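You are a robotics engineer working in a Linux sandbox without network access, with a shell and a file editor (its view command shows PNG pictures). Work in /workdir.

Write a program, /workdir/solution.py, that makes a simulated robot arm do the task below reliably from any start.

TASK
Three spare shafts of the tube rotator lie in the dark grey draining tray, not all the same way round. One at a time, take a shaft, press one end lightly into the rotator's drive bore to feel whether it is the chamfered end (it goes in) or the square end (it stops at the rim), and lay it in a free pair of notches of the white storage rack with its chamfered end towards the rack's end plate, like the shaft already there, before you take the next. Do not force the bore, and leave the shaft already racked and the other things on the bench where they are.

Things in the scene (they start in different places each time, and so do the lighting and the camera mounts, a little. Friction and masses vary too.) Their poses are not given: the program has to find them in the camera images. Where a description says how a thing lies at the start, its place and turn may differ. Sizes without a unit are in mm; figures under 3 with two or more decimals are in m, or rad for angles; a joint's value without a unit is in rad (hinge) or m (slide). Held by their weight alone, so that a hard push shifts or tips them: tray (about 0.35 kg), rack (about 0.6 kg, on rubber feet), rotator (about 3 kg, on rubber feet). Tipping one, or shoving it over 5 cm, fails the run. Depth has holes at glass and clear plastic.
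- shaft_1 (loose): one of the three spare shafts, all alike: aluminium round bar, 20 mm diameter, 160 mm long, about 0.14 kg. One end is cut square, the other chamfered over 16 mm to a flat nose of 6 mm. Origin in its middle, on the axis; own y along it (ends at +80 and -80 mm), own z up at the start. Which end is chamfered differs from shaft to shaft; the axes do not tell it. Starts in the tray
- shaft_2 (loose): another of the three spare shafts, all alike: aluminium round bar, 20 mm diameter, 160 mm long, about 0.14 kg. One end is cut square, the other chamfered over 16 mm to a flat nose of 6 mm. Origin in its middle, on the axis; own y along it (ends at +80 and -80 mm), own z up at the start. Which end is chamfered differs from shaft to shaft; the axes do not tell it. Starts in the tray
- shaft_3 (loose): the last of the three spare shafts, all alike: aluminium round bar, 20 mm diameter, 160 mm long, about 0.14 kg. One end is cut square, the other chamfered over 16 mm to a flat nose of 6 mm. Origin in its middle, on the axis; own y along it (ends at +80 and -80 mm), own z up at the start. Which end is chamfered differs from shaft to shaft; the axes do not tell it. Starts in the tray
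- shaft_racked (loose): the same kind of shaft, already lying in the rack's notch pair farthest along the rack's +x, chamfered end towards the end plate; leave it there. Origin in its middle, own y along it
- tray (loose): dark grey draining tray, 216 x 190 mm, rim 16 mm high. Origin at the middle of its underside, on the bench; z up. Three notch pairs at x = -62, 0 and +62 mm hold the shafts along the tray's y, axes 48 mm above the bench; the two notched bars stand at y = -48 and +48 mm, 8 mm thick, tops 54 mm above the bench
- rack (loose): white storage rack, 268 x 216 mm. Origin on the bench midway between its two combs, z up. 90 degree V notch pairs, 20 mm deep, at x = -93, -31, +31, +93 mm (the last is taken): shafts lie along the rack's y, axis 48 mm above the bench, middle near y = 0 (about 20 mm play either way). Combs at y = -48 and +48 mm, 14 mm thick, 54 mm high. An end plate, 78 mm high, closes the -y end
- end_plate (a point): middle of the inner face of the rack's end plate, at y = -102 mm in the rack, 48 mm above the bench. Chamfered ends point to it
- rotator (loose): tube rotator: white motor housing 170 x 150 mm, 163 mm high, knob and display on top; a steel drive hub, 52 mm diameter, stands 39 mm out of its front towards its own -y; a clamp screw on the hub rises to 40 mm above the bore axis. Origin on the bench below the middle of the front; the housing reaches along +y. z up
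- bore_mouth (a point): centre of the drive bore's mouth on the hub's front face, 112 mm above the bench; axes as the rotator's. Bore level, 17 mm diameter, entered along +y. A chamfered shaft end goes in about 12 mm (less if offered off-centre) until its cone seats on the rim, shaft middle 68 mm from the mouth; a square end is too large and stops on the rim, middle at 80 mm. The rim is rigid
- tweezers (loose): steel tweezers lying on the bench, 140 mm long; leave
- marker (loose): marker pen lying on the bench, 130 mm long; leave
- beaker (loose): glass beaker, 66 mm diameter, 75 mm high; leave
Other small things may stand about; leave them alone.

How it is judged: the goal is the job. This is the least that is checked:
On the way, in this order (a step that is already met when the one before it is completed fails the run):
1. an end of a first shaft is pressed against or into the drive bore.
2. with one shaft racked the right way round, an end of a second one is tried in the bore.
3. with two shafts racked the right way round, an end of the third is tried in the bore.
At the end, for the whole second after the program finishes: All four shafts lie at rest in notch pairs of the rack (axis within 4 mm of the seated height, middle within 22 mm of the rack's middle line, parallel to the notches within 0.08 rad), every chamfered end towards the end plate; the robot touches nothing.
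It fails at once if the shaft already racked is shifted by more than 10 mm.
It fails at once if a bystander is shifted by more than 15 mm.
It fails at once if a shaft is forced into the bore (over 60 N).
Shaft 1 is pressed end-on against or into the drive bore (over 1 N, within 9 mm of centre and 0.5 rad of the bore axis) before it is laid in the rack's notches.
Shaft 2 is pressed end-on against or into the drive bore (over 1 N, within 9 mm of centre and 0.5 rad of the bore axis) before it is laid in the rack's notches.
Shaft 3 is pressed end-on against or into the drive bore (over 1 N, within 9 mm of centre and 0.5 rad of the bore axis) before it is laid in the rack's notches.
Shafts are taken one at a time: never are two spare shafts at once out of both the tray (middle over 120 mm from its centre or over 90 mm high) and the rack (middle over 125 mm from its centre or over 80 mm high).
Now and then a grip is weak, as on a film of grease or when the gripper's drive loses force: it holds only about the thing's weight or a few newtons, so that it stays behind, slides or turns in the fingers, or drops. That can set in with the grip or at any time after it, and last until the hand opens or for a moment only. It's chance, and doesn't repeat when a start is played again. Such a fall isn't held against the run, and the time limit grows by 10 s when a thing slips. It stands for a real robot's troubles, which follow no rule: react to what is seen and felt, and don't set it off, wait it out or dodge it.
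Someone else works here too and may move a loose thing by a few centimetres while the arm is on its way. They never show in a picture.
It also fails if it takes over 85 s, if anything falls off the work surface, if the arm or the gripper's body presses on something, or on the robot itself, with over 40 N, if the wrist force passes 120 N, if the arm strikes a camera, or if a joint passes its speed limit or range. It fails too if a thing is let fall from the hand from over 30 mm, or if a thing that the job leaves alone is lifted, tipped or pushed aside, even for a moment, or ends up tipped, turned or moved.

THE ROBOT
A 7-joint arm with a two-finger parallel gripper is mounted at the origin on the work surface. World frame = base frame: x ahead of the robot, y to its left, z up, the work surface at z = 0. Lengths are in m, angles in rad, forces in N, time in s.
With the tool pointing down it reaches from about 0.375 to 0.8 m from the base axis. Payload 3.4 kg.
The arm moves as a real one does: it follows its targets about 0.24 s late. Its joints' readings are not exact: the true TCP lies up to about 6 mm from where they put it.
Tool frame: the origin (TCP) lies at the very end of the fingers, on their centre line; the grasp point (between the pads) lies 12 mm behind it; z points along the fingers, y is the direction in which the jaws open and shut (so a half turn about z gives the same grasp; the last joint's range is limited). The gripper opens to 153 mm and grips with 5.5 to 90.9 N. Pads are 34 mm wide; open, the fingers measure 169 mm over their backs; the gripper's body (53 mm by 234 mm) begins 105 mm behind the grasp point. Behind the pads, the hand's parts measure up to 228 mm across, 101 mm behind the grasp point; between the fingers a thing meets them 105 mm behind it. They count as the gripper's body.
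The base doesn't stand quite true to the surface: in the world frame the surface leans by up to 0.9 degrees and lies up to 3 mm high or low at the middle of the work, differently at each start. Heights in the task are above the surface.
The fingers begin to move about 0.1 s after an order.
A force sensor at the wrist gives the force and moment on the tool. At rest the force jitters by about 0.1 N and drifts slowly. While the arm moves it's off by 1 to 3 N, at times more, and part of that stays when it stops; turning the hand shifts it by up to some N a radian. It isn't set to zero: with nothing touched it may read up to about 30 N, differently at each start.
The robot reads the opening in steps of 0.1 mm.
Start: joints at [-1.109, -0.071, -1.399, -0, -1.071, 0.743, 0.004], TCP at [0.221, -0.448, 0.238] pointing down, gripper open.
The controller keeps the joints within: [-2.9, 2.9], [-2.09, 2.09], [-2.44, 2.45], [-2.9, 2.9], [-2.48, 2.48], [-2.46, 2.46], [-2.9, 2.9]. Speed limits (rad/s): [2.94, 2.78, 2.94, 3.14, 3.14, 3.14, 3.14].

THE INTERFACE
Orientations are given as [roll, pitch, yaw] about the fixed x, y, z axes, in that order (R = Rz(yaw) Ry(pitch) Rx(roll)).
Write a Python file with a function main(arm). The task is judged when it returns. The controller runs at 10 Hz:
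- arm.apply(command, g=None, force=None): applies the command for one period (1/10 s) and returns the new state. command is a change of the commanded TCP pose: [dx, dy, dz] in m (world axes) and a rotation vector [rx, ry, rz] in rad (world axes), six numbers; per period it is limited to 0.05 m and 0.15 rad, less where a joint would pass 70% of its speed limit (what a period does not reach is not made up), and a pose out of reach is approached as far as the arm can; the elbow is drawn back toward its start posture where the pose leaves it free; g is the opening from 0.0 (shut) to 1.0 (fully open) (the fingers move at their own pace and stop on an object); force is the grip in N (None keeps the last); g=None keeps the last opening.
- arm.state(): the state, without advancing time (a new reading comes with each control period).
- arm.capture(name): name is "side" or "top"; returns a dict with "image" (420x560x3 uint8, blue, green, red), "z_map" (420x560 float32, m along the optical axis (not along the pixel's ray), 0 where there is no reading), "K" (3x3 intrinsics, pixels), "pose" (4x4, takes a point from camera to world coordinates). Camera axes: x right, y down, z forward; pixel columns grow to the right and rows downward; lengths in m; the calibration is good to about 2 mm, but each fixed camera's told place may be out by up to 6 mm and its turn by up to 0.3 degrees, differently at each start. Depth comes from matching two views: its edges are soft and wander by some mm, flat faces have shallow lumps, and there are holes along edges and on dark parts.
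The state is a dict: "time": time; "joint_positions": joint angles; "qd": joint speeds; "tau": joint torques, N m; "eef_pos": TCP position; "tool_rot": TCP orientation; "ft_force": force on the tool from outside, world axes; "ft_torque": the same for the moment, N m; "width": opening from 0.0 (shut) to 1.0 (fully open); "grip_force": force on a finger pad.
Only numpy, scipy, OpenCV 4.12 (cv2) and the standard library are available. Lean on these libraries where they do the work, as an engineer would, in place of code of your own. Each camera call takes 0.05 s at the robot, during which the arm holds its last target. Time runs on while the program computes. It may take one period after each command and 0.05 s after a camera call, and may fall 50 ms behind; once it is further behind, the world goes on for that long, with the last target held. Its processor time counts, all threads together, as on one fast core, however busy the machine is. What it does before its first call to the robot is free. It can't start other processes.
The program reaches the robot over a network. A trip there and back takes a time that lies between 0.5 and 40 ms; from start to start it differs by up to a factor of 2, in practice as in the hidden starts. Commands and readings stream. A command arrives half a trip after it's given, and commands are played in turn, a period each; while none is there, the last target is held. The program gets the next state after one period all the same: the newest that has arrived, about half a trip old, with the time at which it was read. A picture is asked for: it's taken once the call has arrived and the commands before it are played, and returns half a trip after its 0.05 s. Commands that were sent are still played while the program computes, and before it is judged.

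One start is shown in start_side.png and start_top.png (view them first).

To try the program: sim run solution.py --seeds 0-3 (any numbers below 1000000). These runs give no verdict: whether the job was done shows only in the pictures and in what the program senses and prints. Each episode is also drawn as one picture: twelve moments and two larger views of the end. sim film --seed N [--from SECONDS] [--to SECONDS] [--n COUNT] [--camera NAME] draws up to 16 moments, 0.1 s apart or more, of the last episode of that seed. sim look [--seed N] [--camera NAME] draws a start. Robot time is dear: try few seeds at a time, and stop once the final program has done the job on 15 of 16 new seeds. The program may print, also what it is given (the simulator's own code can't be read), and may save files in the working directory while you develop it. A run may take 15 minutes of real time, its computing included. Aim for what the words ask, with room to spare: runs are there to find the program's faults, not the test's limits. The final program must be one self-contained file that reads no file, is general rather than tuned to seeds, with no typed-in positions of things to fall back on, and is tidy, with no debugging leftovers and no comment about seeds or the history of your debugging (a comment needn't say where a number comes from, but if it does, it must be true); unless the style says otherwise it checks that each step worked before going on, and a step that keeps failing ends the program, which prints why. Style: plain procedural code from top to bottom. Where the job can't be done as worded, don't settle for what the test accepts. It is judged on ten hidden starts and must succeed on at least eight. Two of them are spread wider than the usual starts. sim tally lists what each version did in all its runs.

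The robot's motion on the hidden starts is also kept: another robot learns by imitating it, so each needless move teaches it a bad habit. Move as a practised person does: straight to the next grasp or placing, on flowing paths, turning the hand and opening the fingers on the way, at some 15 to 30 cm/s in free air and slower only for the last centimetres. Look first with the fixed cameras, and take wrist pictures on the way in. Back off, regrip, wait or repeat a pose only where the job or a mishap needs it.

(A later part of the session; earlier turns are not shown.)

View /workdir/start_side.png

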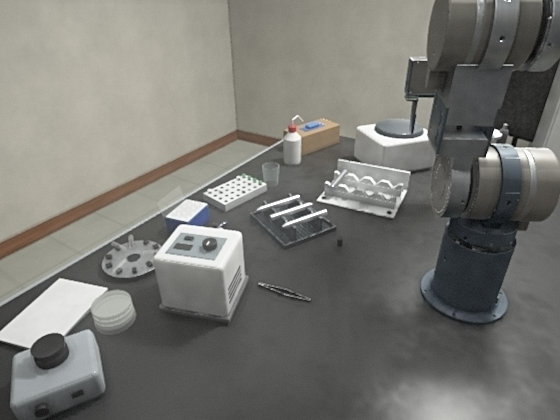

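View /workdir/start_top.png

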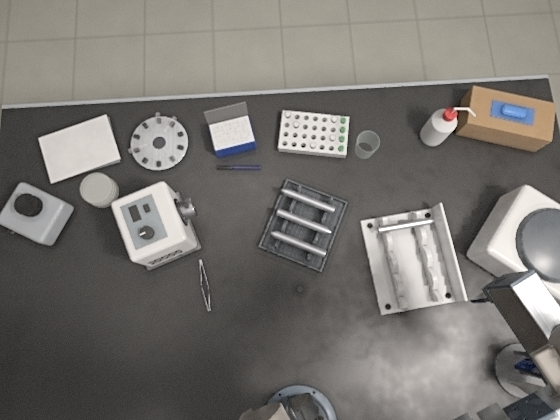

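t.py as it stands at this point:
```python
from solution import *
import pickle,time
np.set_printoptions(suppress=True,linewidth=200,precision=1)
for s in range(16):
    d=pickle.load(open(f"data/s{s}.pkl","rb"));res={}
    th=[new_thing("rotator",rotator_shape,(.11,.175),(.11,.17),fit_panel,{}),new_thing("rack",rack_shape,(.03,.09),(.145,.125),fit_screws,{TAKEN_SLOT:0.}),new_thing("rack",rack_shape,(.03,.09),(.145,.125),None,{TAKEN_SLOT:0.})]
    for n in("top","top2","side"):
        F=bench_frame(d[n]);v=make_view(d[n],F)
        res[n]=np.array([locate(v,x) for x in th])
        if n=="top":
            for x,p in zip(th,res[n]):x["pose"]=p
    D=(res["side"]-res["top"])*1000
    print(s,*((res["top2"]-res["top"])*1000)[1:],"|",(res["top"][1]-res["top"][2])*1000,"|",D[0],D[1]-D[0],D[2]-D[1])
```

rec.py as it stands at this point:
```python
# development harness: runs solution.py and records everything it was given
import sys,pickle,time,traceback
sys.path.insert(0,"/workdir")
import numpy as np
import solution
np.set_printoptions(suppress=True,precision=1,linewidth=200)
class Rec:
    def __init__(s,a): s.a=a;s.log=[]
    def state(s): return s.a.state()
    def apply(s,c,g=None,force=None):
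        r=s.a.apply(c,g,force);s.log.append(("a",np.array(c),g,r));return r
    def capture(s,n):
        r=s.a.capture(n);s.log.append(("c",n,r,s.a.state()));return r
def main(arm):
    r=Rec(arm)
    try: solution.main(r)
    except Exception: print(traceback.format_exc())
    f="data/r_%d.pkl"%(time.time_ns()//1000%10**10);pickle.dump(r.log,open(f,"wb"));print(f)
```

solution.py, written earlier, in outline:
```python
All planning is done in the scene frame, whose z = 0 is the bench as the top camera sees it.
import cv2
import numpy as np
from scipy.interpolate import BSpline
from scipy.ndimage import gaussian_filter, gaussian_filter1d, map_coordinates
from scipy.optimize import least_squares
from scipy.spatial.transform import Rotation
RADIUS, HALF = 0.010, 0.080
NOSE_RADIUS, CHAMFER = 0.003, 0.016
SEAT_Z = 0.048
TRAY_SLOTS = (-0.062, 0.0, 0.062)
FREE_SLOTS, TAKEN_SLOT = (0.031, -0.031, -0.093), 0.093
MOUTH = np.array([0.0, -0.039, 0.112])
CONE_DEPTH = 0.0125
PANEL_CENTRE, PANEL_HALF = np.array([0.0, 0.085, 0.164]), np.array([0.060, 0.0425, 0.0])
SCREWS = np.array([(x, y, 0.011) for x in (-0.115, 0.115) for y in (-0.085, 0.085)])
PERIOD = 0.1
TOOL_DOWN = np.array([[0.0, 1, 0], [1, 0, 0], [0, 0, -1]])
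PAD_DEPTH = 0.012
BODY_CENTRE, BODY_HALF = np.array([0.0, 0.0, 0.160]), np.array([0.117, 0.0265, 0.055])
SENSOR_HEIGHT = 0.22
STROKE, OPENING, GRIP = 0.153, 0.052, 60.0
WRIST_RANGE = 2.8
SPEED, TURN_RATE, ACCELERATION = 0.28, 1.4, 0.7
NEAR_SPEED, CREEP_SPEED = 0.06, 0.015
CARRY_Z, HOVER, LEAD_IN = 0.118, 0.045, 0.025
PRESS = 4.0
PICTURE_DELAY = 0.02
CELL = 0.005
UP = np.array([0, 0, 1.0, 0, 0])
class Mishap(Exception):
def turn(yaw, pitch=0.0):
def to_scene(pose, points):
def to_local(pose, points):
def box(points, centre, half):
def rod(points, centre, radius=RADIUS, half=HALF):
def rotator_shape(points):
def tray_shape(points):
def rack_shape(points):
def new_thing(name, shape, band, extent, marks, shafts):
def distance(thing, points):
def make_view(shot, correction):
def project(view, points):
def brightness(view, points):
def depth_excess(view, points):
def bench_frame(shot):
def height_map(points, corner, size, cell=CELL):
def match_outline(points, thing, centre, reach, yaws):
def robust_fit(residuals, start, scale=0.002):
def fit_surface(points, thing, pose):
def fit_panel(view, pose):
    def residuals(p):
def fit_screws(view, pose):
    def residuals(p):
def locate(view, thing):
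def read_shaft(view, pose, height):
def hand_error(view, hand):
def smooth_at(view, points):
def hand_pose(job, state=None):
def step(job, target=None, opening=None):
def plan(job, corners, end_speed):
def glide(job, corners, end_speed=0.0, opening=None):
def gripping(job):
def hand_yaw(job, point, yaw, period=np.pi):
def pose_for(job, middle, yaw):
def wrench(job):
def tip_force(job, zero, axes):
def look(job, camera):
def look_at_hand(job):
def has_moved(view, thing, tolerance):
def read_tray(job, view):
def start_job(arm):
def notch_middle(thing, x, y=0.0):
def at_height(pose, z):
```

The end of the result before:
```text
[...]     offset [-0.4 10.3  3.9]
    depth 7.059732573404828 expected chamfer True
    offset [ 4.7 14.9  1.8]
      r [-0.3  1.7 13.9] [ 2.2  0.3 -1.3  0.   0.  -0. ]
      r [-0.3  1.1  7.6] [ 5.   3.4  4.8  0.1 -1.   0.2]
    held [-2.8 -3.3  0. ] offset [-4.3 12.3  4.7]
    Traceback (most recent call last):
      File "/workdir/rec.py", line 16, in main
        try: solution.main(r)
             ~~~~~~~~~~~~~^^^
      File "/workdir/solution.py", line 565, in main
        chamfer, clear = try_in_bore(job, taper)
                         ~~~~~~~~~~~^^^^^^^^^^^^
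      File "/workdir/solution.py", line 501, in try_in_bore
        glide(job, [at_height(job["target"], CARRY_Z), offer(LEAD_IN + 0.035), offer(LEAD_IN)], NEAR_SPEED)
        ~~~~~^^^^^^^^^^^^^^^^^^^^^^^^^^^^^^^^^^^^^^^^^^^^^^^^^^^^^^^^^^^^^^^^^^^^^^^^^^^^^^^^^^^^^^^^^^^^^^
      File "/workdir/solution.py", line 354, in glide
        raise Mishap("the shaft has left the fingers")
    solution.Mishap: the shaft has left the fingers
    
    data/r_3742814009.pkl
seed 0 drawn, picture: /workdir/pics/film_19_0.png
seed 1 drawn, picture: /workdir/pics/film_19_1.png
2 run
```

```bash
cd /workdir; cat > an.py <<'E'
from solution import *
import solution as S,pickle,glob,sys
np.set_printoptions(suppress=True,precision=1,linewidth=200)
class Fake:
    def __init__(s,log): s.c=[l for l in log if l[0]=="c"];s.i=0
    def capture(s,n): s.i+=1;return s.c[s.i-1][2]
    def state(s): return s.c[0][3]
def sides(f):
    log=pickle.load(open(f,"rb"));job=start_job(Fake(log))
    A=[l[3] for l in log if l[0]=="a"];T=np.array([a["time"] for a in A]);H=[]
    for a in A: h=hand_pose(job,a);job["target"]=h;H.append(h)
    H=np.array(H)
    for l in log[2:]:
        if l[0]=="c" and l[1]=="side":
            t=l[3]["time"];i=np.searchsorted(T,t-1e-6)
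            f_=lambda t:np.array([np.interp(t,T,c) for c in H.T])
            yield job,make_view(l[2],job["frames"]["side"]),f_(t+.02),(f_(t+.05)-f_(t))/.05,T[max(i-1,0):i+2]-t,A[min(i,len(A)-1)]
E
cat > t.py <<'E'
from an import *
ims=[]
for f in sorted(glob.glob("data/r_*")):
  for job,v,h,vel,dt,a in sides(f):
    e=np.zeros(3)
    for _ in range(3): e+=hand_error(v,h+np.r_[e,0,0])
    ax=turn(*h[3:]);cam=(v["pose"][:3,3]-h[:3])@ax;sx,sy=np.sign(cam[:2])
    print(h*[1000,1000,1000,10,100],vel[:3]*1000,dt*1000,"e",e*1000,"cam",cam[:2]*100)
    if np.linalg.norm(vel)<.03 and len(ims)<9:
      x,z=np.mgrid[-.135:.135:.0005,.085:.235:.0005]
      im=brightness(v,np.dstack([x*sx,np.full(x.shape,.0265*sy),z])@ax.T+h[:3]+e).T[::-1]
      im=cv2.normalize(im,None,0,255,cv2.NORM_MINMAX).astype(np.uint8);im[::6,[36,504]]=255;im[[40,260],::6]=255;ims.append(im)
while len(ims)<9: ims.append(ims[0]*0)
cv2.imwrite("m.png",np.vstack([np.hstack(ims[i:i+3]) for i in(0,3,6)]))
E
python3 t.py
```

View /workdir/m.png

```text
[501.5 -77.6 108.8   0.3  -0.2] [ 67.9  97.5 -93.2] [-58.3 100.  200. ] e [-9.4  4.9  8.2] cam [-50.4  98.8]
[520.1 -73.5  47.1   0.1  -0.2] [ 3.9 -0.1 -4.5] [-58.3 100.  200. ] e [-22.4  63.3  34.2] cam [-54.4  97.3]
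[435.8  51.4 114.6  -0.4  -0.1] [-49.1 145.   -1.2] [-58.4 100.  200. ] e [-1.1  0.7  1.6] cam [-49.7  82.7]
[427.2 112.6 112.3  -0.5  -0.3] [-0.1  0.4  0. ] [-58.3 158.3 258.3] e [-4.3 10.6  2.6] cam [-49.6  75.8]
[ 491.  -317.1  103.3   30.6   -0.3] [  7.1 -67.8 -55.4] [-58.4 100.  200. ] e [ 1.  17.1  4.2] cam [  62.3 -116.6]
[575.3 -99.  109.2  31.6  -0.1] [  17.6   76.7 -106.7] [-66.7 100.  200. ] e [-2.   5.8 11.4] cam [  59.1 -100.5]
[582.2 -84.1  46.8  31.5  -0.1] [ 1.9  0.2 -1.3] [-58.3 100.  200. ] e [-3.1 63.6 32.3] cam [ 60.2 -98.8]
[430.8  55.4 113.9  30.9  -0.2] [-62.1 125.9  -2.6] [-66.7 100.  200. ] e [3.8 1.2 2.3] cam [ 50.5 -81.7]
[422.5 110.  112.   30.8  -0.1] [0.1 0.5 0.1] [-58.3 158.4 258.4] e [-0.3 10.3  3.9] cam [ 49.8 -75.9]
[ 424.7 -317.7  101.7    1.1    0.1] [ -4.8 -70.9 -56.5] [-58.3 100.  200. ] e [ 6.5 17.9  4.6] cam [-32.  125.7]
[ 628.2 -100.6  108.9    0.2   -0.2] [  47.2   70.1 -101.3] [-58.3 100.  200. ] e [-8.8  6.3  9.9] cam [-64.1 100.7]
[648.5 -85.3  46.5   0.1  -0.2] [ 2.9  0.5 -2.9] [-66.7 100.  200. ] e [-4.4 12.3  5. ] cam [-66.6  99. ]
[473.9  51.8 107.1   5.5  -0.1] [ 51.2 106.3 -84.5] [-66.7 100.  200. ] e [ 8.4 -2.  16.8] cam [ 0.7 96. ]
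[486.   72.   39.2   5.5  -0.2] [ 8.4  2.5 -4.7] [-58.3 100.  200. ] e [-0.3 -2.4 10.3] cam [-1.5 94.8]
[446.9 189.6 106.2  -2.8   0. ] [  2.3 134.7  -0.5] [-58.3 100.  200. ] e [ 3.6 -9.3 10.5] cam [-64.   52.8]
[457.6 245.8 103.1  -3.5  -0.5] [ 0.   0.4 -0.1] [-58.4 158.3 258.3] e [ 5.8  0.2 10.9] cam [-66.7  42.2]
[ 517.1 -242.7   95.    28.9   -0.1] [ 10.9 -80.1 -55.7] [-58.3 100.  200. ] e [ 6.4  7.9 14.3] cam [ 79.6 -95.1]
[530.4 100.9  98.6  36.7  -0. ] [ -3.8  88.8 -94.1] [-66.7 100.  200. ] e [ 3.7 -6.2 18.5] cam [  8.4 -94.7]
[525.6 114.3  38.8  37.   -0. ] [-2.1  0.1 -1.8] [-66.7 100.  200. ] e [ 0.9 -1.4 10.7] cam [  6.6 -93.5]
[437.9 187.1 105.5  28.6  -0.3] [-24.9 107.5  -2.1] [-58.3 100.  200. ] e [ 4.8 -7.4 10.5] cam [ 63.4 -53.3]
[458.3 248.8 103.2  27.9   0.6] [-0.   0.3  0.1] [-58.4 158.3 258.3] e [ 4.6  0.1 11.4] cam [ 66.7 -41.8]
[ 457.8 -234.5   94.5   -0.5   -0.1] [ -2.2 -84.7 -57.2] [-58.3 100.  200. ] e [ 8.   7.6 16.1] cam [-53.9 108. ]
[575.8 123.1  96.6   5.3  -0.2] [ 17.3  85.8 -95.5] [-66.6 100.  200. ] e [-1.9 -7.9 19. ] cam [-13.2  94.9]
[576.8 137.   37.7   5.6  -0.2] [-1.   0.1 -1.2] [-66.7 100.  200. ] e [ 0.9 -1.4 10.7] cam [-11.9  94.1]
[441.9 190.3 104.6  -2.9  -0.1] [-46.6  92.4  -2.1] [-66.6 100.  200. ] e [ 7.5 -7.9 10.9] cam [-64.   52.2]
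[450.5 238.8 101.8  -3.5  -1.1] [0.  0.  0.1] [-58.4 158.3 258.3] e [ 7.2 -0.2 11.2] cam [-66.4  42.4]
[ 396.7 -219.5   94.4   -1.6   -0.1] [ -16.  -107.3  -63.5] [-58.3 100.  200. ] e [10.   8.8 15.3] cam [-58.7 101.3]
```

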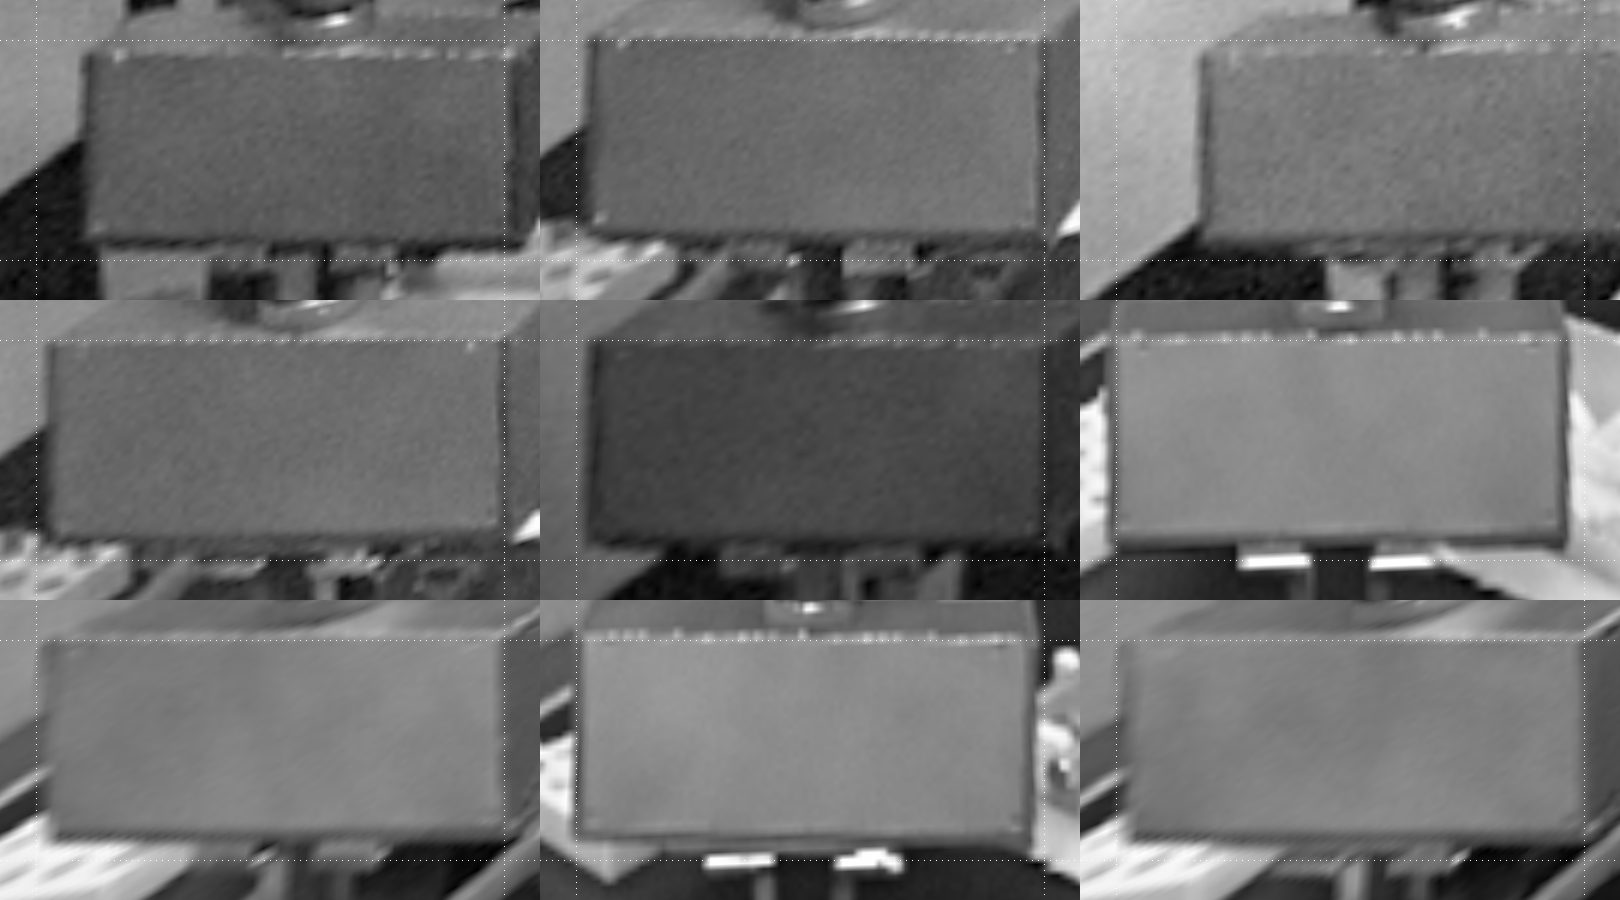

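```bash
cd /workdir; mkdir -p old; mv data/r_* old/; cat > e2.py <<'E'
import sys;sys.path.insert(0,"/workdir")
from solution import *
import rec,pickle,time
def main(arm):
    r=rec.Rec(arm);job=start_job(r);pick(job,0.0)
    glide(job,[at_height(job["target"],.118)])
    for y in (-.5,-.1,.3,.6,.9,2.7,3.1,3.6):
        glide(job,[np.array([.5,.05,.112,y,0])])
        for _ in range(5):step(job)
        look(job,"side")
    pickle.dump(r.log,open("data/h_%d.pkl"%(time.time_ns()//1000%10**10),"wb"))
E
sim run e2.py --seeds 3-5
cat > t.py <<'E'
from an import *
def fit(v,h,hx=.1135,hy=.0265,top=.215):
    ax=turn(*h[3:]);cam=(v["pose"][:3,3]-h[:3])@ax;s=np.r_[np.sign(cam[:2]),1]
    P=v["points"];P=P[(P[:,2]>h[2]+.1)&(P[:,2]<h[2]+.24)];Q=(P-h[:3])@ax
    m=(abs(Q[:,0])<.15)&(abs(Q[:,1])<.06);P,Q=P[m],Q[m];sm=smooth_at(v,P);q=Q[sm]*s
    fr=q[(abs(q[:,0])<.09)&(q[:,2]>.13)&(q[:,2]<.19)];y=np.median(fr[:,1])
    tp=q[(abs(q[:,0])<.09)&(abs(q[:,0])>.04)&(q[:,1]<y-.012)&(q[:,1]>y-.04)&(q[:,2]>.19)];z=np.median(tp[:,2]) if len(tp)>5 else np.nan
    en=q[(q[:,0]>.09)&(q[:,1]<y-.012)&(q[:,1]>y-.042)&(q[:,2]>.13)&(q[:,2]<.195)];x=np.median(en[:,0]) if len(en)>8 else np.nan
    # silhouette: rays on the front plane
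    f=Q[(Q[:,2]>.125)&(Q[:,2]<.2)&(Q[:,1]*s[1]>y-.055)];Y=y*s[1]
    X=cam[0]+(f[:,0]-cam[0])*(Y-cam[1])/(f[:,1]-cam[1]);b=(f[:,2]/.008).astype(int)
    lo=np.mean([X[b==k].min() for k in np.unique(b)]);hi=np.mean([X[b==k].max() for k in np.unique(b)])
    cs=np.array([(i*hx,Y-s[1]*j*2*hy) for i in(-1,1) for j in(0,1)]);Xc=cam[0]+(cs[:,0]-cam[0])*(Y-cam[1])/(cs[:,1]-cam[1])
    dl,dh=lo-Xc.min(),hi-Xc.max()
    dy=(y-hy)*s[1];e1=ax@[(x-hx)*s[0],dy,z-top];e2=ax@[(dl+dh)/2,dy,z-top]
    return e1*1000,e2*1000,np.array([dl,dh])*1000,len(en),len(tp)
for f in sorted(glob.glob("data/h_*")):
  for job,v,h,vel,dt,a in sides(f):
    if np.linalg.norm(vel)<.02: print(h*[1000,1000,1000,10,100],*fit(v,h))
  print()
E
python3 t.py
```

```text
seed 3: stopped at 4.32 s: the program stopped with an error, or used up its computing time (4.32 s, 0.2 s of it while the program computed)
  peaks (forces smoothed over 0.04 s; joint_speed as a share of its limit): {'wrist_N': 2.9, 'joint_speed': 0.2}
  printed:
    Traceback (most recent call last):
      File "/workdir/e2.py", line 6, in main
        glide(job,[at_height(job["target"],.118)])
        ~~~~~^^^^^^^^^^^^^^^^^^^^^^^^^^^^^^^^^^^^^
      File "/workdir/solution.py", line 354, in glide
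        raise Mishap("the shaft has left the fingers")
    solution.Mishap: the shaft has left the fingers
    held [ 0.4 -2.   0. ] offset [ 0.1 -0.2  6.7]
seed 4: ran (16.7 s, 0.21 s of it while the program computed)
  peaks (forces smoothed over 0.04 s; joint_speed as a share of its limit): {'wrist_N': 5.29, 'joint_speed': 0.44}
  printed:
    held [-3.2 -0.9  0. ] offset [-3.2  2.2 -0.3]
seed 5: ran (17.09 s, 0.2 s of it while the program computed)
  peaks (forces smoothed over 0.04 s; joint_speed as a share of its limit): {'wrist_N': 7.78, 'joint_speed': 0.44}
  printed:
    held [-2.6  0.6  0. ] offset [2.  4.3 0. ]
seed 3 drawn, picture: /workdir/pics/film_22_3.png
seed 4 drawn, picture: /workdir/pics/film_22_4.png
seed 5 drawn, picture: /workdir/pics/film_22_5.png
3 run
[493.9  44.8  47.3   1.4  -0.1] [-3.2  3.5 -1.3] [ 2.   4.3 -1.3] [4.1 1. ] 24 98
[497.8  45.5 112.1  -5.   -0.1] [-2.   4.3  1.3] [3.1 1.5 1.3] [ 6.3 -2.4] 244 86
[498.2  45.6 112.2  -1.   -0. ] [-2.5  4.1  0.2] [0.9 3.8 0.2] [ 4.5 -3.5] 115 95
[498.2  45.6 112.2   3.   -0. ] [nan nan nan] [ 0.3  3.6 -1.9] [ 3.8 -1.1] 0 83
[498.   45.6 112.2   6.   -0. ] [nan nan nan] [ 1.4  4.4 -1.3] [4.8 2.4] 0 73
[498.   45.7 112.2   9.   -0. ] [nan nan nan] [ 1.6  4.9 -0.7] [7.1 2.6] 1 64
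[497.9  45.6 112.2  27.   -0. ] [-3.8  6.5 -1.1] [-2.7  5.9 -1.1] [13.9 -4. ] 215 106
[497.9  45.6 112.2  31.   -0. ] [-4.6  3.9  0. ] [0.2 3.7 0. ] [ 3.  -3.1] 98 88
[498.   45.6 112.2  36.   -0. ] [nan nan nan] [-0.9  2.9 -1.6] [ 1.1 -2.1] 0 77

[531.1  51.7  49.1  -4.   -0.1] [-6.4  3.7 -1.2] [-5.   3.1 -1.2] [  1.3 -12.9] 199 138
[503.8  47.7 113.   -5.   -0.1] [-6.4  3.9 -1.6] [-2.4  1.7 -1.6] [ 0.8 -6.6] 240 114
[503.4  47.4 113.   -1.   -0.2] [-8.7  1.6 -0.7] [-3.7  1.1 -0.7] [ 0.1 -7.7] 115 103
[503.3  47.4 112.9   3.   -0.1] [nan nan nan] [-4.4  0.3  0.3] [-1.  -7.3] 0 91
[503.4  47.4 113.    6.   -0.1] [nan nan nan] [-3.1  0.6  0.1] [-0.  -4.3] 0 75
[503.4  47.4 113.    9.   -0.1] [nan nan nan] [-3.4  0.2  0.2] [ 0.2 -4.1] 2 79
[503.6  47.4 113.   27.   -0.2] [-3.8  2.4 -1.7] [ 0.5  0.4 -1.7] [ 2.5 -3. ] 241 95
[503.6  47.4 113.   31.   -0.1] [-5.5  1.3  1.6] [-1.4  1.1  1.6] [ 4.5 -1.6] 104 98
[503.7  47.5 113.   36.   -0.1] [nan nan nan] [-1.3  1.2  0.5] [ 1.4 -0.1] 0 81
```

```bash
cd /workdir; sed -i 's/f_(t+.02),(f_(t+.05)-f_(t))/f_(t-.05),(f_(t)-f_(t-.05))/' an.py
python3 - <<'E'
s=open('an.py').read()
s=s.replace('A=[l[3] for l in log if l[0]=="a"];','A=[l[3] for l in log[1:]];')
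t=open('t.py').read();t=t[t.index('def fit'):t.index('for f in')].replace("hx=.1135","hx=.117")
open('an.py','w').write(s+t)
E
cat > t.py <<'E'
from an import *
ims=[]
for f in sorted(glob.glob("old/r_*"))+sorted(glob.glob("data/h_*")):
  for k,(job,v,h,vel,dt,a) in enumerate(sides(f)):
    r=fit(v,h);print(h*[1000,1000,1000,10,100],"v%.0f"%(np.linalg.norm(vel)*1000),*r)
    if "h_" in f and k>1 or "r_" in f and k in (2,7):
      e=r[1]/1000
      if np.isfinite(r[0][0]):e=r[0]/1000
      ax=turn(*h[3:]);p=h[:3]+e;row,col,_=project(v,p+[0,0,.12]);r0,c0=int(row)-55,int(col)-55
      im=cv2.resize(cv2.normalize(v["grey"][r0:r0+120,c0:c0+110],None,0,255,32).astype(np.uint8),None,fx=4,fy=4,interpolation=cv2.INTER_CUBIC);im=cv2.cvtColor(im,8)
      pts=[(i*.117,j*.0265,z) for i in(-1,1) for j in(-1,1) for z in (.105,.14,.18,.215)]+[(0,y,0) for y in(-.08,-.05,.05,.08)]
      for rr,cc in zip(*project(v,np.array(pts)@ax.T+p)[:2]): cv2.circle(im,(int((cc-c0+.5)*4),int((rr-r0+.5)*4)),2,(0,0,255),-1)
      ims.append(im)
  print()
cv2.imwrite("m.png",np.vstack([np.hstack(ims[i:i+5]) for i in(0,5,10,15)]))
E
python3 t.py
```

View /workdir/m.png

```text
[496.9 -84.2 115.3   0.4  -0.2] v224 [-5.  11.9  1.3] [-5.9 11.9  1.3] [  3.1 -14. ] 25 26
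[519.8 -73.5  47.5   0.1  -0.2] v6 [-4.8 12.4  0.7] [-5.2 12.4  0.7] [  2.5 -12.7] 28 55
[439.1  41.5 114.7  -0.3  -0.1] v185 [-4.6 11.   0.7] [-6.  11.   0.7] [  1.8 -14.6] 88 85
[427.2 112.6 112.3  -0.5  -0.3] v2 [-4.8 11.2  2.6] [-6.7 11.3  2.6] [  0.9 -15.4] 113 157
[ 490.6 -312.6  107.2   30.2   -0.2] v749 [nan nan nan] [nan nan nan] [13.3 -8.6] 22 5
[ 574.4 -103.9  116.6   31.6   -0.1] v156 [-2.1 10.8  1. ] [-3.7 10.8  1. ] [13.2 -6.2] 55 9
[582.1 -84.2  46.8  31.5  -0.1] v7 [-1.9 12.1  1.2] [-3.3 12.1  1.2] [12.5 -6.1] 45 29
[434.8  47.  114.1  30.9  -0.2] v172 [0.3 9.9 2.5] [-2.3 10.   2.5] [11.1 -5.4] 93 83
[422.5 109.9 112.   30.8  -0.1] v1 [-0.5 10.9  2.1] [-2.7 11.1  2.1] [12.3 -5.6] 117 143
[ 425.1 -312.9  105.6    1.5   -0. ] v763 [nan nan nan] [-4.8 12.6 -0.7] [  5.8 -11.6] 1 16
[ 625.1 -105.3  116.     0.2   -0.3] v158 [-6.4 10.8 -1.3] [-5.7 10.8 -1.3] [  4.1 -15. ] 32 16
[648.3 -85.3  46.7   0.1  -0.1] v7 [-4.9 12.7  4.2] [-7.1 12.6  4.2] [  5.2 -19.2] 56 36

[470.6  44.9 112.9   5.5  -0.1] v183 [nan nan nan] [ 4.9  0.9 10.1] [10.5 -1.2] 0 66
[485.5  71.8  39.5   5.5  -0.1] v19 [nan nan nan] [5.8 1.1 9.6] [10.1  0.9] 0 97
[446.7 180.4 106.2  -2.5  -0. ] v621 [3.2 0.6 9.7] [4.3 0.3 9.7] [12.5 -4.3] 229 152
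[457.6 245.8 103.1  -3.5  -0.5] v1 [ 5.5  0.8 10.5] [ 3.1  1.7 10.5] [12.6 -7.9] 324 229
[ 516.4 -237.3   98.9   28.5   -0.1] v774 [7.4 2.  8.9] [4.6 2.8 8.9] [  8.5 -15.7] 94 22
[530.7  95.3 105.2  36.6   0. ] v278 [nan nan nan] [ 3.8 -0.7 10.7] [ 2.3 -8.2] 0 73
[525.7 114.3  38.9  37.   -0. ] v7 [nan nan nan] [3.2 0.3 9.4] [ 2.4 -8. ] 0 105
[439.5 179.6 105.6  28.9  -0.3] v609 [2.7 1.3 8.6] [-0.1  2.   8.6] [ 8.4 -7.3] 257 165
[458.3 248.8 103.2  27.9   0.6] v2 [ 4.9  0.7 11.3] [ 2.6  1.5 11.3] [  8.4 -12.2] 329 216
[ 458.  -228.8   98.6   -0.1   -0.2] v751 [nan nan nan] [nan nan nan] [13.6  1.2] 12 5
[574.7 117.6 103.2   5.2  -0.3] v266 [nan nan nan] [ 4.1  0.5 11.6] [ 8.7 -1.2] 0 74
[576.9 137.   37.8   5.6  -0.2] v4 [nan nan nan] [ 3.3  0.4 10.8] [ 9.2 -3.3] 0 111
[444.8 184.  104.8  -2.6  -0.1] v585 [ 4.2 -0.7  9.3] [ 3.5 -0.5  9.3] [10. -3.] 258 161
[450.5 238.8 101.8  -3.5  -1.1] v2 [ 7.1  0.7 11.1] [ 4.1  1.8 11.1] [13.3 -6.8] 299 205
[ 397.8 -212.3   98.9   -1.6   -0.1] v166 [ 8.1  1.4 10.6] [ 6.2  1.7 10.6] [13.6 -1.9] 58 19

[482.3  23.7 113.9   1.6  -0.2] v196 [nan nan nan] [3.1 3.5 0.7] [11.6 -4.5] 0 62
[493.8  44.7  47.5   1.4  -0.1] v12 [ 0.4  4.1 -1.5] [ 2.   4.3 -1.5] [ 7.5 -2.4] 24 98
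[497.7  45.5 112.2  -5.   -0.1] v16 [1.2 2.6 1.3] [3.  1.6 1.3] [ 9.5 -5.9] 242 86
[498.2  45.6 112.2  -1.   -0. ] v18 [1.  3.8 0.2] [0.8 3.8 0.2] [ 7.7 -6.9] 115 95
[498.2  45.6 112.2   3.   -0. ] v16 [nan nan nan] [ 0.2  3.6 -1.9] [ 7.1 -4.6] 0 82
[498.   45.6 112.2   6.   -0. ] v16 [nan nan nan] [ 1.4  4.4 -1.4] [ 8.3 -1.1] 0 72
[498.   45.7 112.2   9.   -0. ] v15 [nan nan nan] [ 1.7  5.  -0.7] [10.6 -0.8] 0 63
[497.9  45.6 112.2  27.   -0. ] v16 [-0.6  4.9 -1.1] [-2.8  5.9 -1.1] [17.2 -7.1] 215 106
[497.9  45.6 112.2  31.   -0. ] v16 [-1.1  3.7  0. ] [0.1 3.7 0. ] [ 6.4 -6.4] 98 88
[498.   45.6 112.2  36.   -0. ] v16 [nan nan nan] [-1.   2.9 -1.6] [ 4.6 -5.4] 0 77

[511.8  29.8 113.1  -3.5  -0.1] v268 [-3.5  2.1 -0.9] [-2.3  1.7 -0.9] [ 2.8 -8.2] 191 113
[530.9  51.7  49.3  -4.   -0.1] v4 [-2.9  2.3 -1.5] [-5.2  3.3 -1.5] [  4.7 -16.7] 199 138
[504.   47.7 113.1  -5.   -0.1] v11 [-3.5  2.1 -1.8] [-2.8  1.7 -1.8] [  3.8 -10.3] 236 114
[503.4  47.4 113.   -1.   -0.2] v17 [-5.2  1.3 -0.7] [-3.8  1.1 -0.7] [  3.3 -11.2] 115 103
[503.3  47.4 113.    3.   -0.1] v16 [nan nan nan] [-4.5  0.2  0.3] [  2.3 -10.8] 0 92
[503.4  47.4 113.    6.   -0.2] v16 [nan nan nan] [-3.1  0.6  0. ] [ 3.5 -7.8] 0 76
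[503.4  47.4 113.    9.   -0.1] v16 [nan nan nan] [-3.3  0.3  0.2] [ 3.7 -7.5] 2 79
[503.6  47.4 113.   27.   -0.2] v21 [-0.6  0.9 -1.7] [ 0.4  0.5 -1.7] [ 5.8 -6. ] 242 95
[503.6  47.4 113.   31.   -0.1] v16 [-2.   1.2  1.6] [-1.5  1.1  1.6] [ 7.9 -4.8] 104 98
[503.7  47.5 113.   36.   -0.1] v16 [nan nan nan] [-1.3  1.2  0.5] [ 4.9 -3.6] 0 81
```

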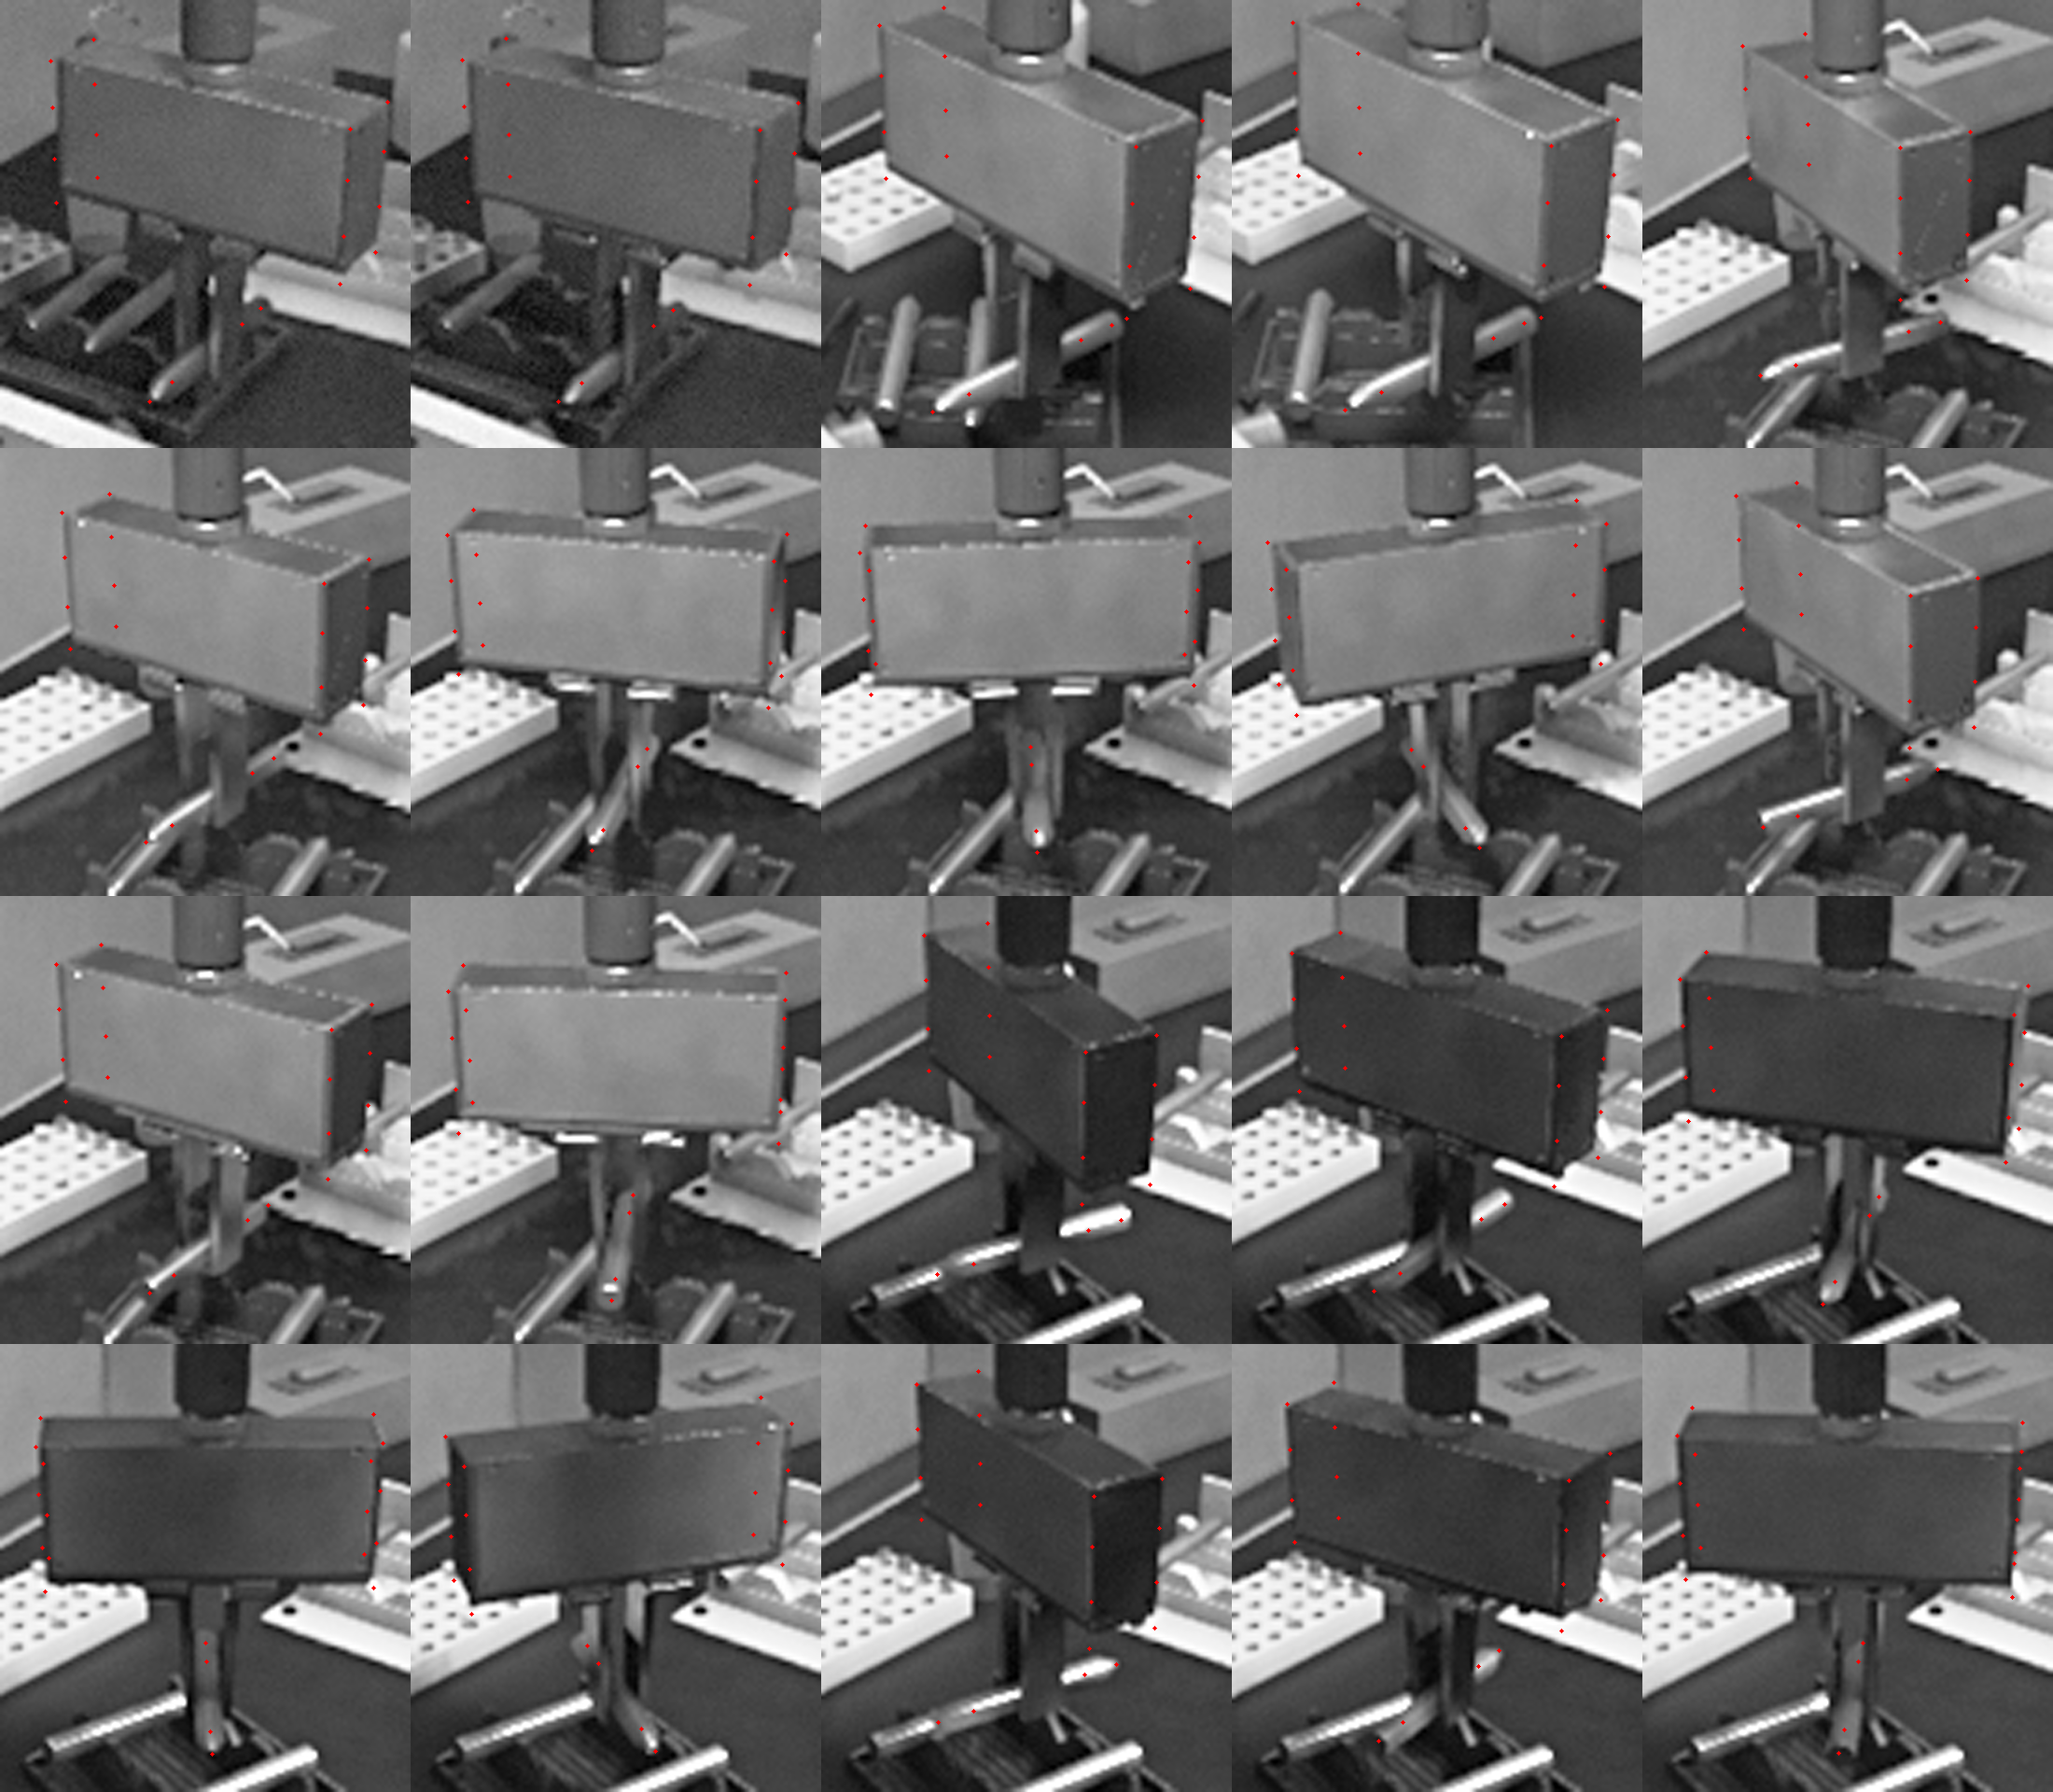

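```bash
cd /workdir; python3 - <<'E'
import pickle,numpy as np
np.set_printoptions(suppress=True,precision=2,linewidth=200)
log=pickle.load(open("old/r_3742814009.pkl","rb"))
for l in log[-14:]:
    s=l[3];print(l[0],"%.2f"%s["time"],s["eef_pos"]*1000,s["ft_force"],s["ft_torque"],"%.1f %.1f"%(s["width"]*153,s["grip_force"]))
log=pickle.load(open("old/r_3748116159.pkl","rb"));f=None
for l in log:
    s=l[3]
    if f is not None and np.linalg.norm(s["ft_force"]-f)>6:print(l[0],"%.2f"%s["time"],s["eef_pos"]*1000,s["ft_force"],"%.1f"%(s["width"]*153))
    f=s["ft_force"]
E
sim film --seed 3 --from 3.5 --n 8 --camera side
```

View /workdir/pics/film_19_1.png

```text
a 22.43 [640.74 -91.3   71.11] [-0.8  -6.44 -1.6 ] [-0.07  0.01  0.01] 52.0 0.0
a 22.52 [644.89 -89.01  59.61] [-1.29 -6.14 -1.4 ] [-0.06 -0.02 -0.  ] 52.0 0.0
a 22.62 [647.01 -87.11  47.75] [-1.59 -5.87 -1.93] [-0.05 -0.02 -0.  ] 52.0 0.0
a 22.73 [647.11 -85.99  38.64] [-0.84 -6.62 -2.44] [-0.05  0.01 -0.  ] 52.0 0.0
a 22.82 [647.38 -85.56  34.14] [-1.15 -5.64 -2.29] [-0.06  0.01 -0.  ] 52.0 0.0
c 22.88 [647.98 -85.5   33.3 ] [-1.32 -5.31 -2.15] [-0.06  0.02 -0.01] 47.2 0.0
a 22.98 [648.92 -85.48  32.93] [-1.14 -5.53 -1.53] [-0.07  0.   -0.  ] 28.0 0.0
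c 23.05 [649.29 -85.43  32.72] [-0.9  -5.25 -2.67] [-0.03  0.01  0.05] 19.3 60.0
a 23.15 [649.4  -85.39  32.43] [-1.98 -6.25  3.37] [-0.09  0.05  0.13] 19.3 60.0
a 23.25 [649.38 -85.35  32.29] [-1.89 -5.73 -0.4 ] [-0.1   0.07  0.07] 19.8 14.2
a 23.35 [649.32 -85.28  32.27] [-1.12 -5.71 -2.48] [-0.1  -0.15  0.05] 19.8 7.4
a 23.45 [648.31 -84.96  34.63] [-0.71 -5.32 -3.49] [-0.1  -0.22 -0.01] 19.8 7.4
a 23.55 [646.17 -83.95  43.05] [-0.31 -5.91 -2.17] [-0.09 -0.31 -0.  ] 19.5 7.5
a 23.65 [642.97 -81.37  57.46] [-2.46 -6.09 -1.6 ] [-0.11 -0.06 -0.01] 3.9 0.0
a 11.36 [ 520.53 -259.62   34.17] [-9.69 -5.84 22.05] 19.3
c 11.43 [ 520.98 -259.87   33.34] [ -4.1  -10.34  -7.54] 25.4
a 14.72 [525.47 113.96  37.93] [  0.93 -11.67  -0.4 ] 19.3
a 14.93 [525.47 113.96  37.98] [  1.57 -11.77  -7.03] 19.3
a 18.90 [458.25 246.72 104.  ] [ -4.98  -7.64 -12.34] 19.3
a 22.26 [ 458.84 -252.33   35.06] [ 4.89  6.87 27.57] 19.3
c 22.32 [ 458.67 -252.31   34.31] [ 7.96  2.96 -5.99] 24.1
a 28.28 [450.82 237.48 102.84] [ 5.99 -5.71 -8.92] 19.3
a 29.10 [451.06 237.18 102.57] [ 8.25  1.88 -9.76] 19.3
a 31.96 [ 394.65 -240.7    34.39] [ 6.46  3.08 -8.45] 31.4
picture: /workdir/pics/part_0_3.png
```

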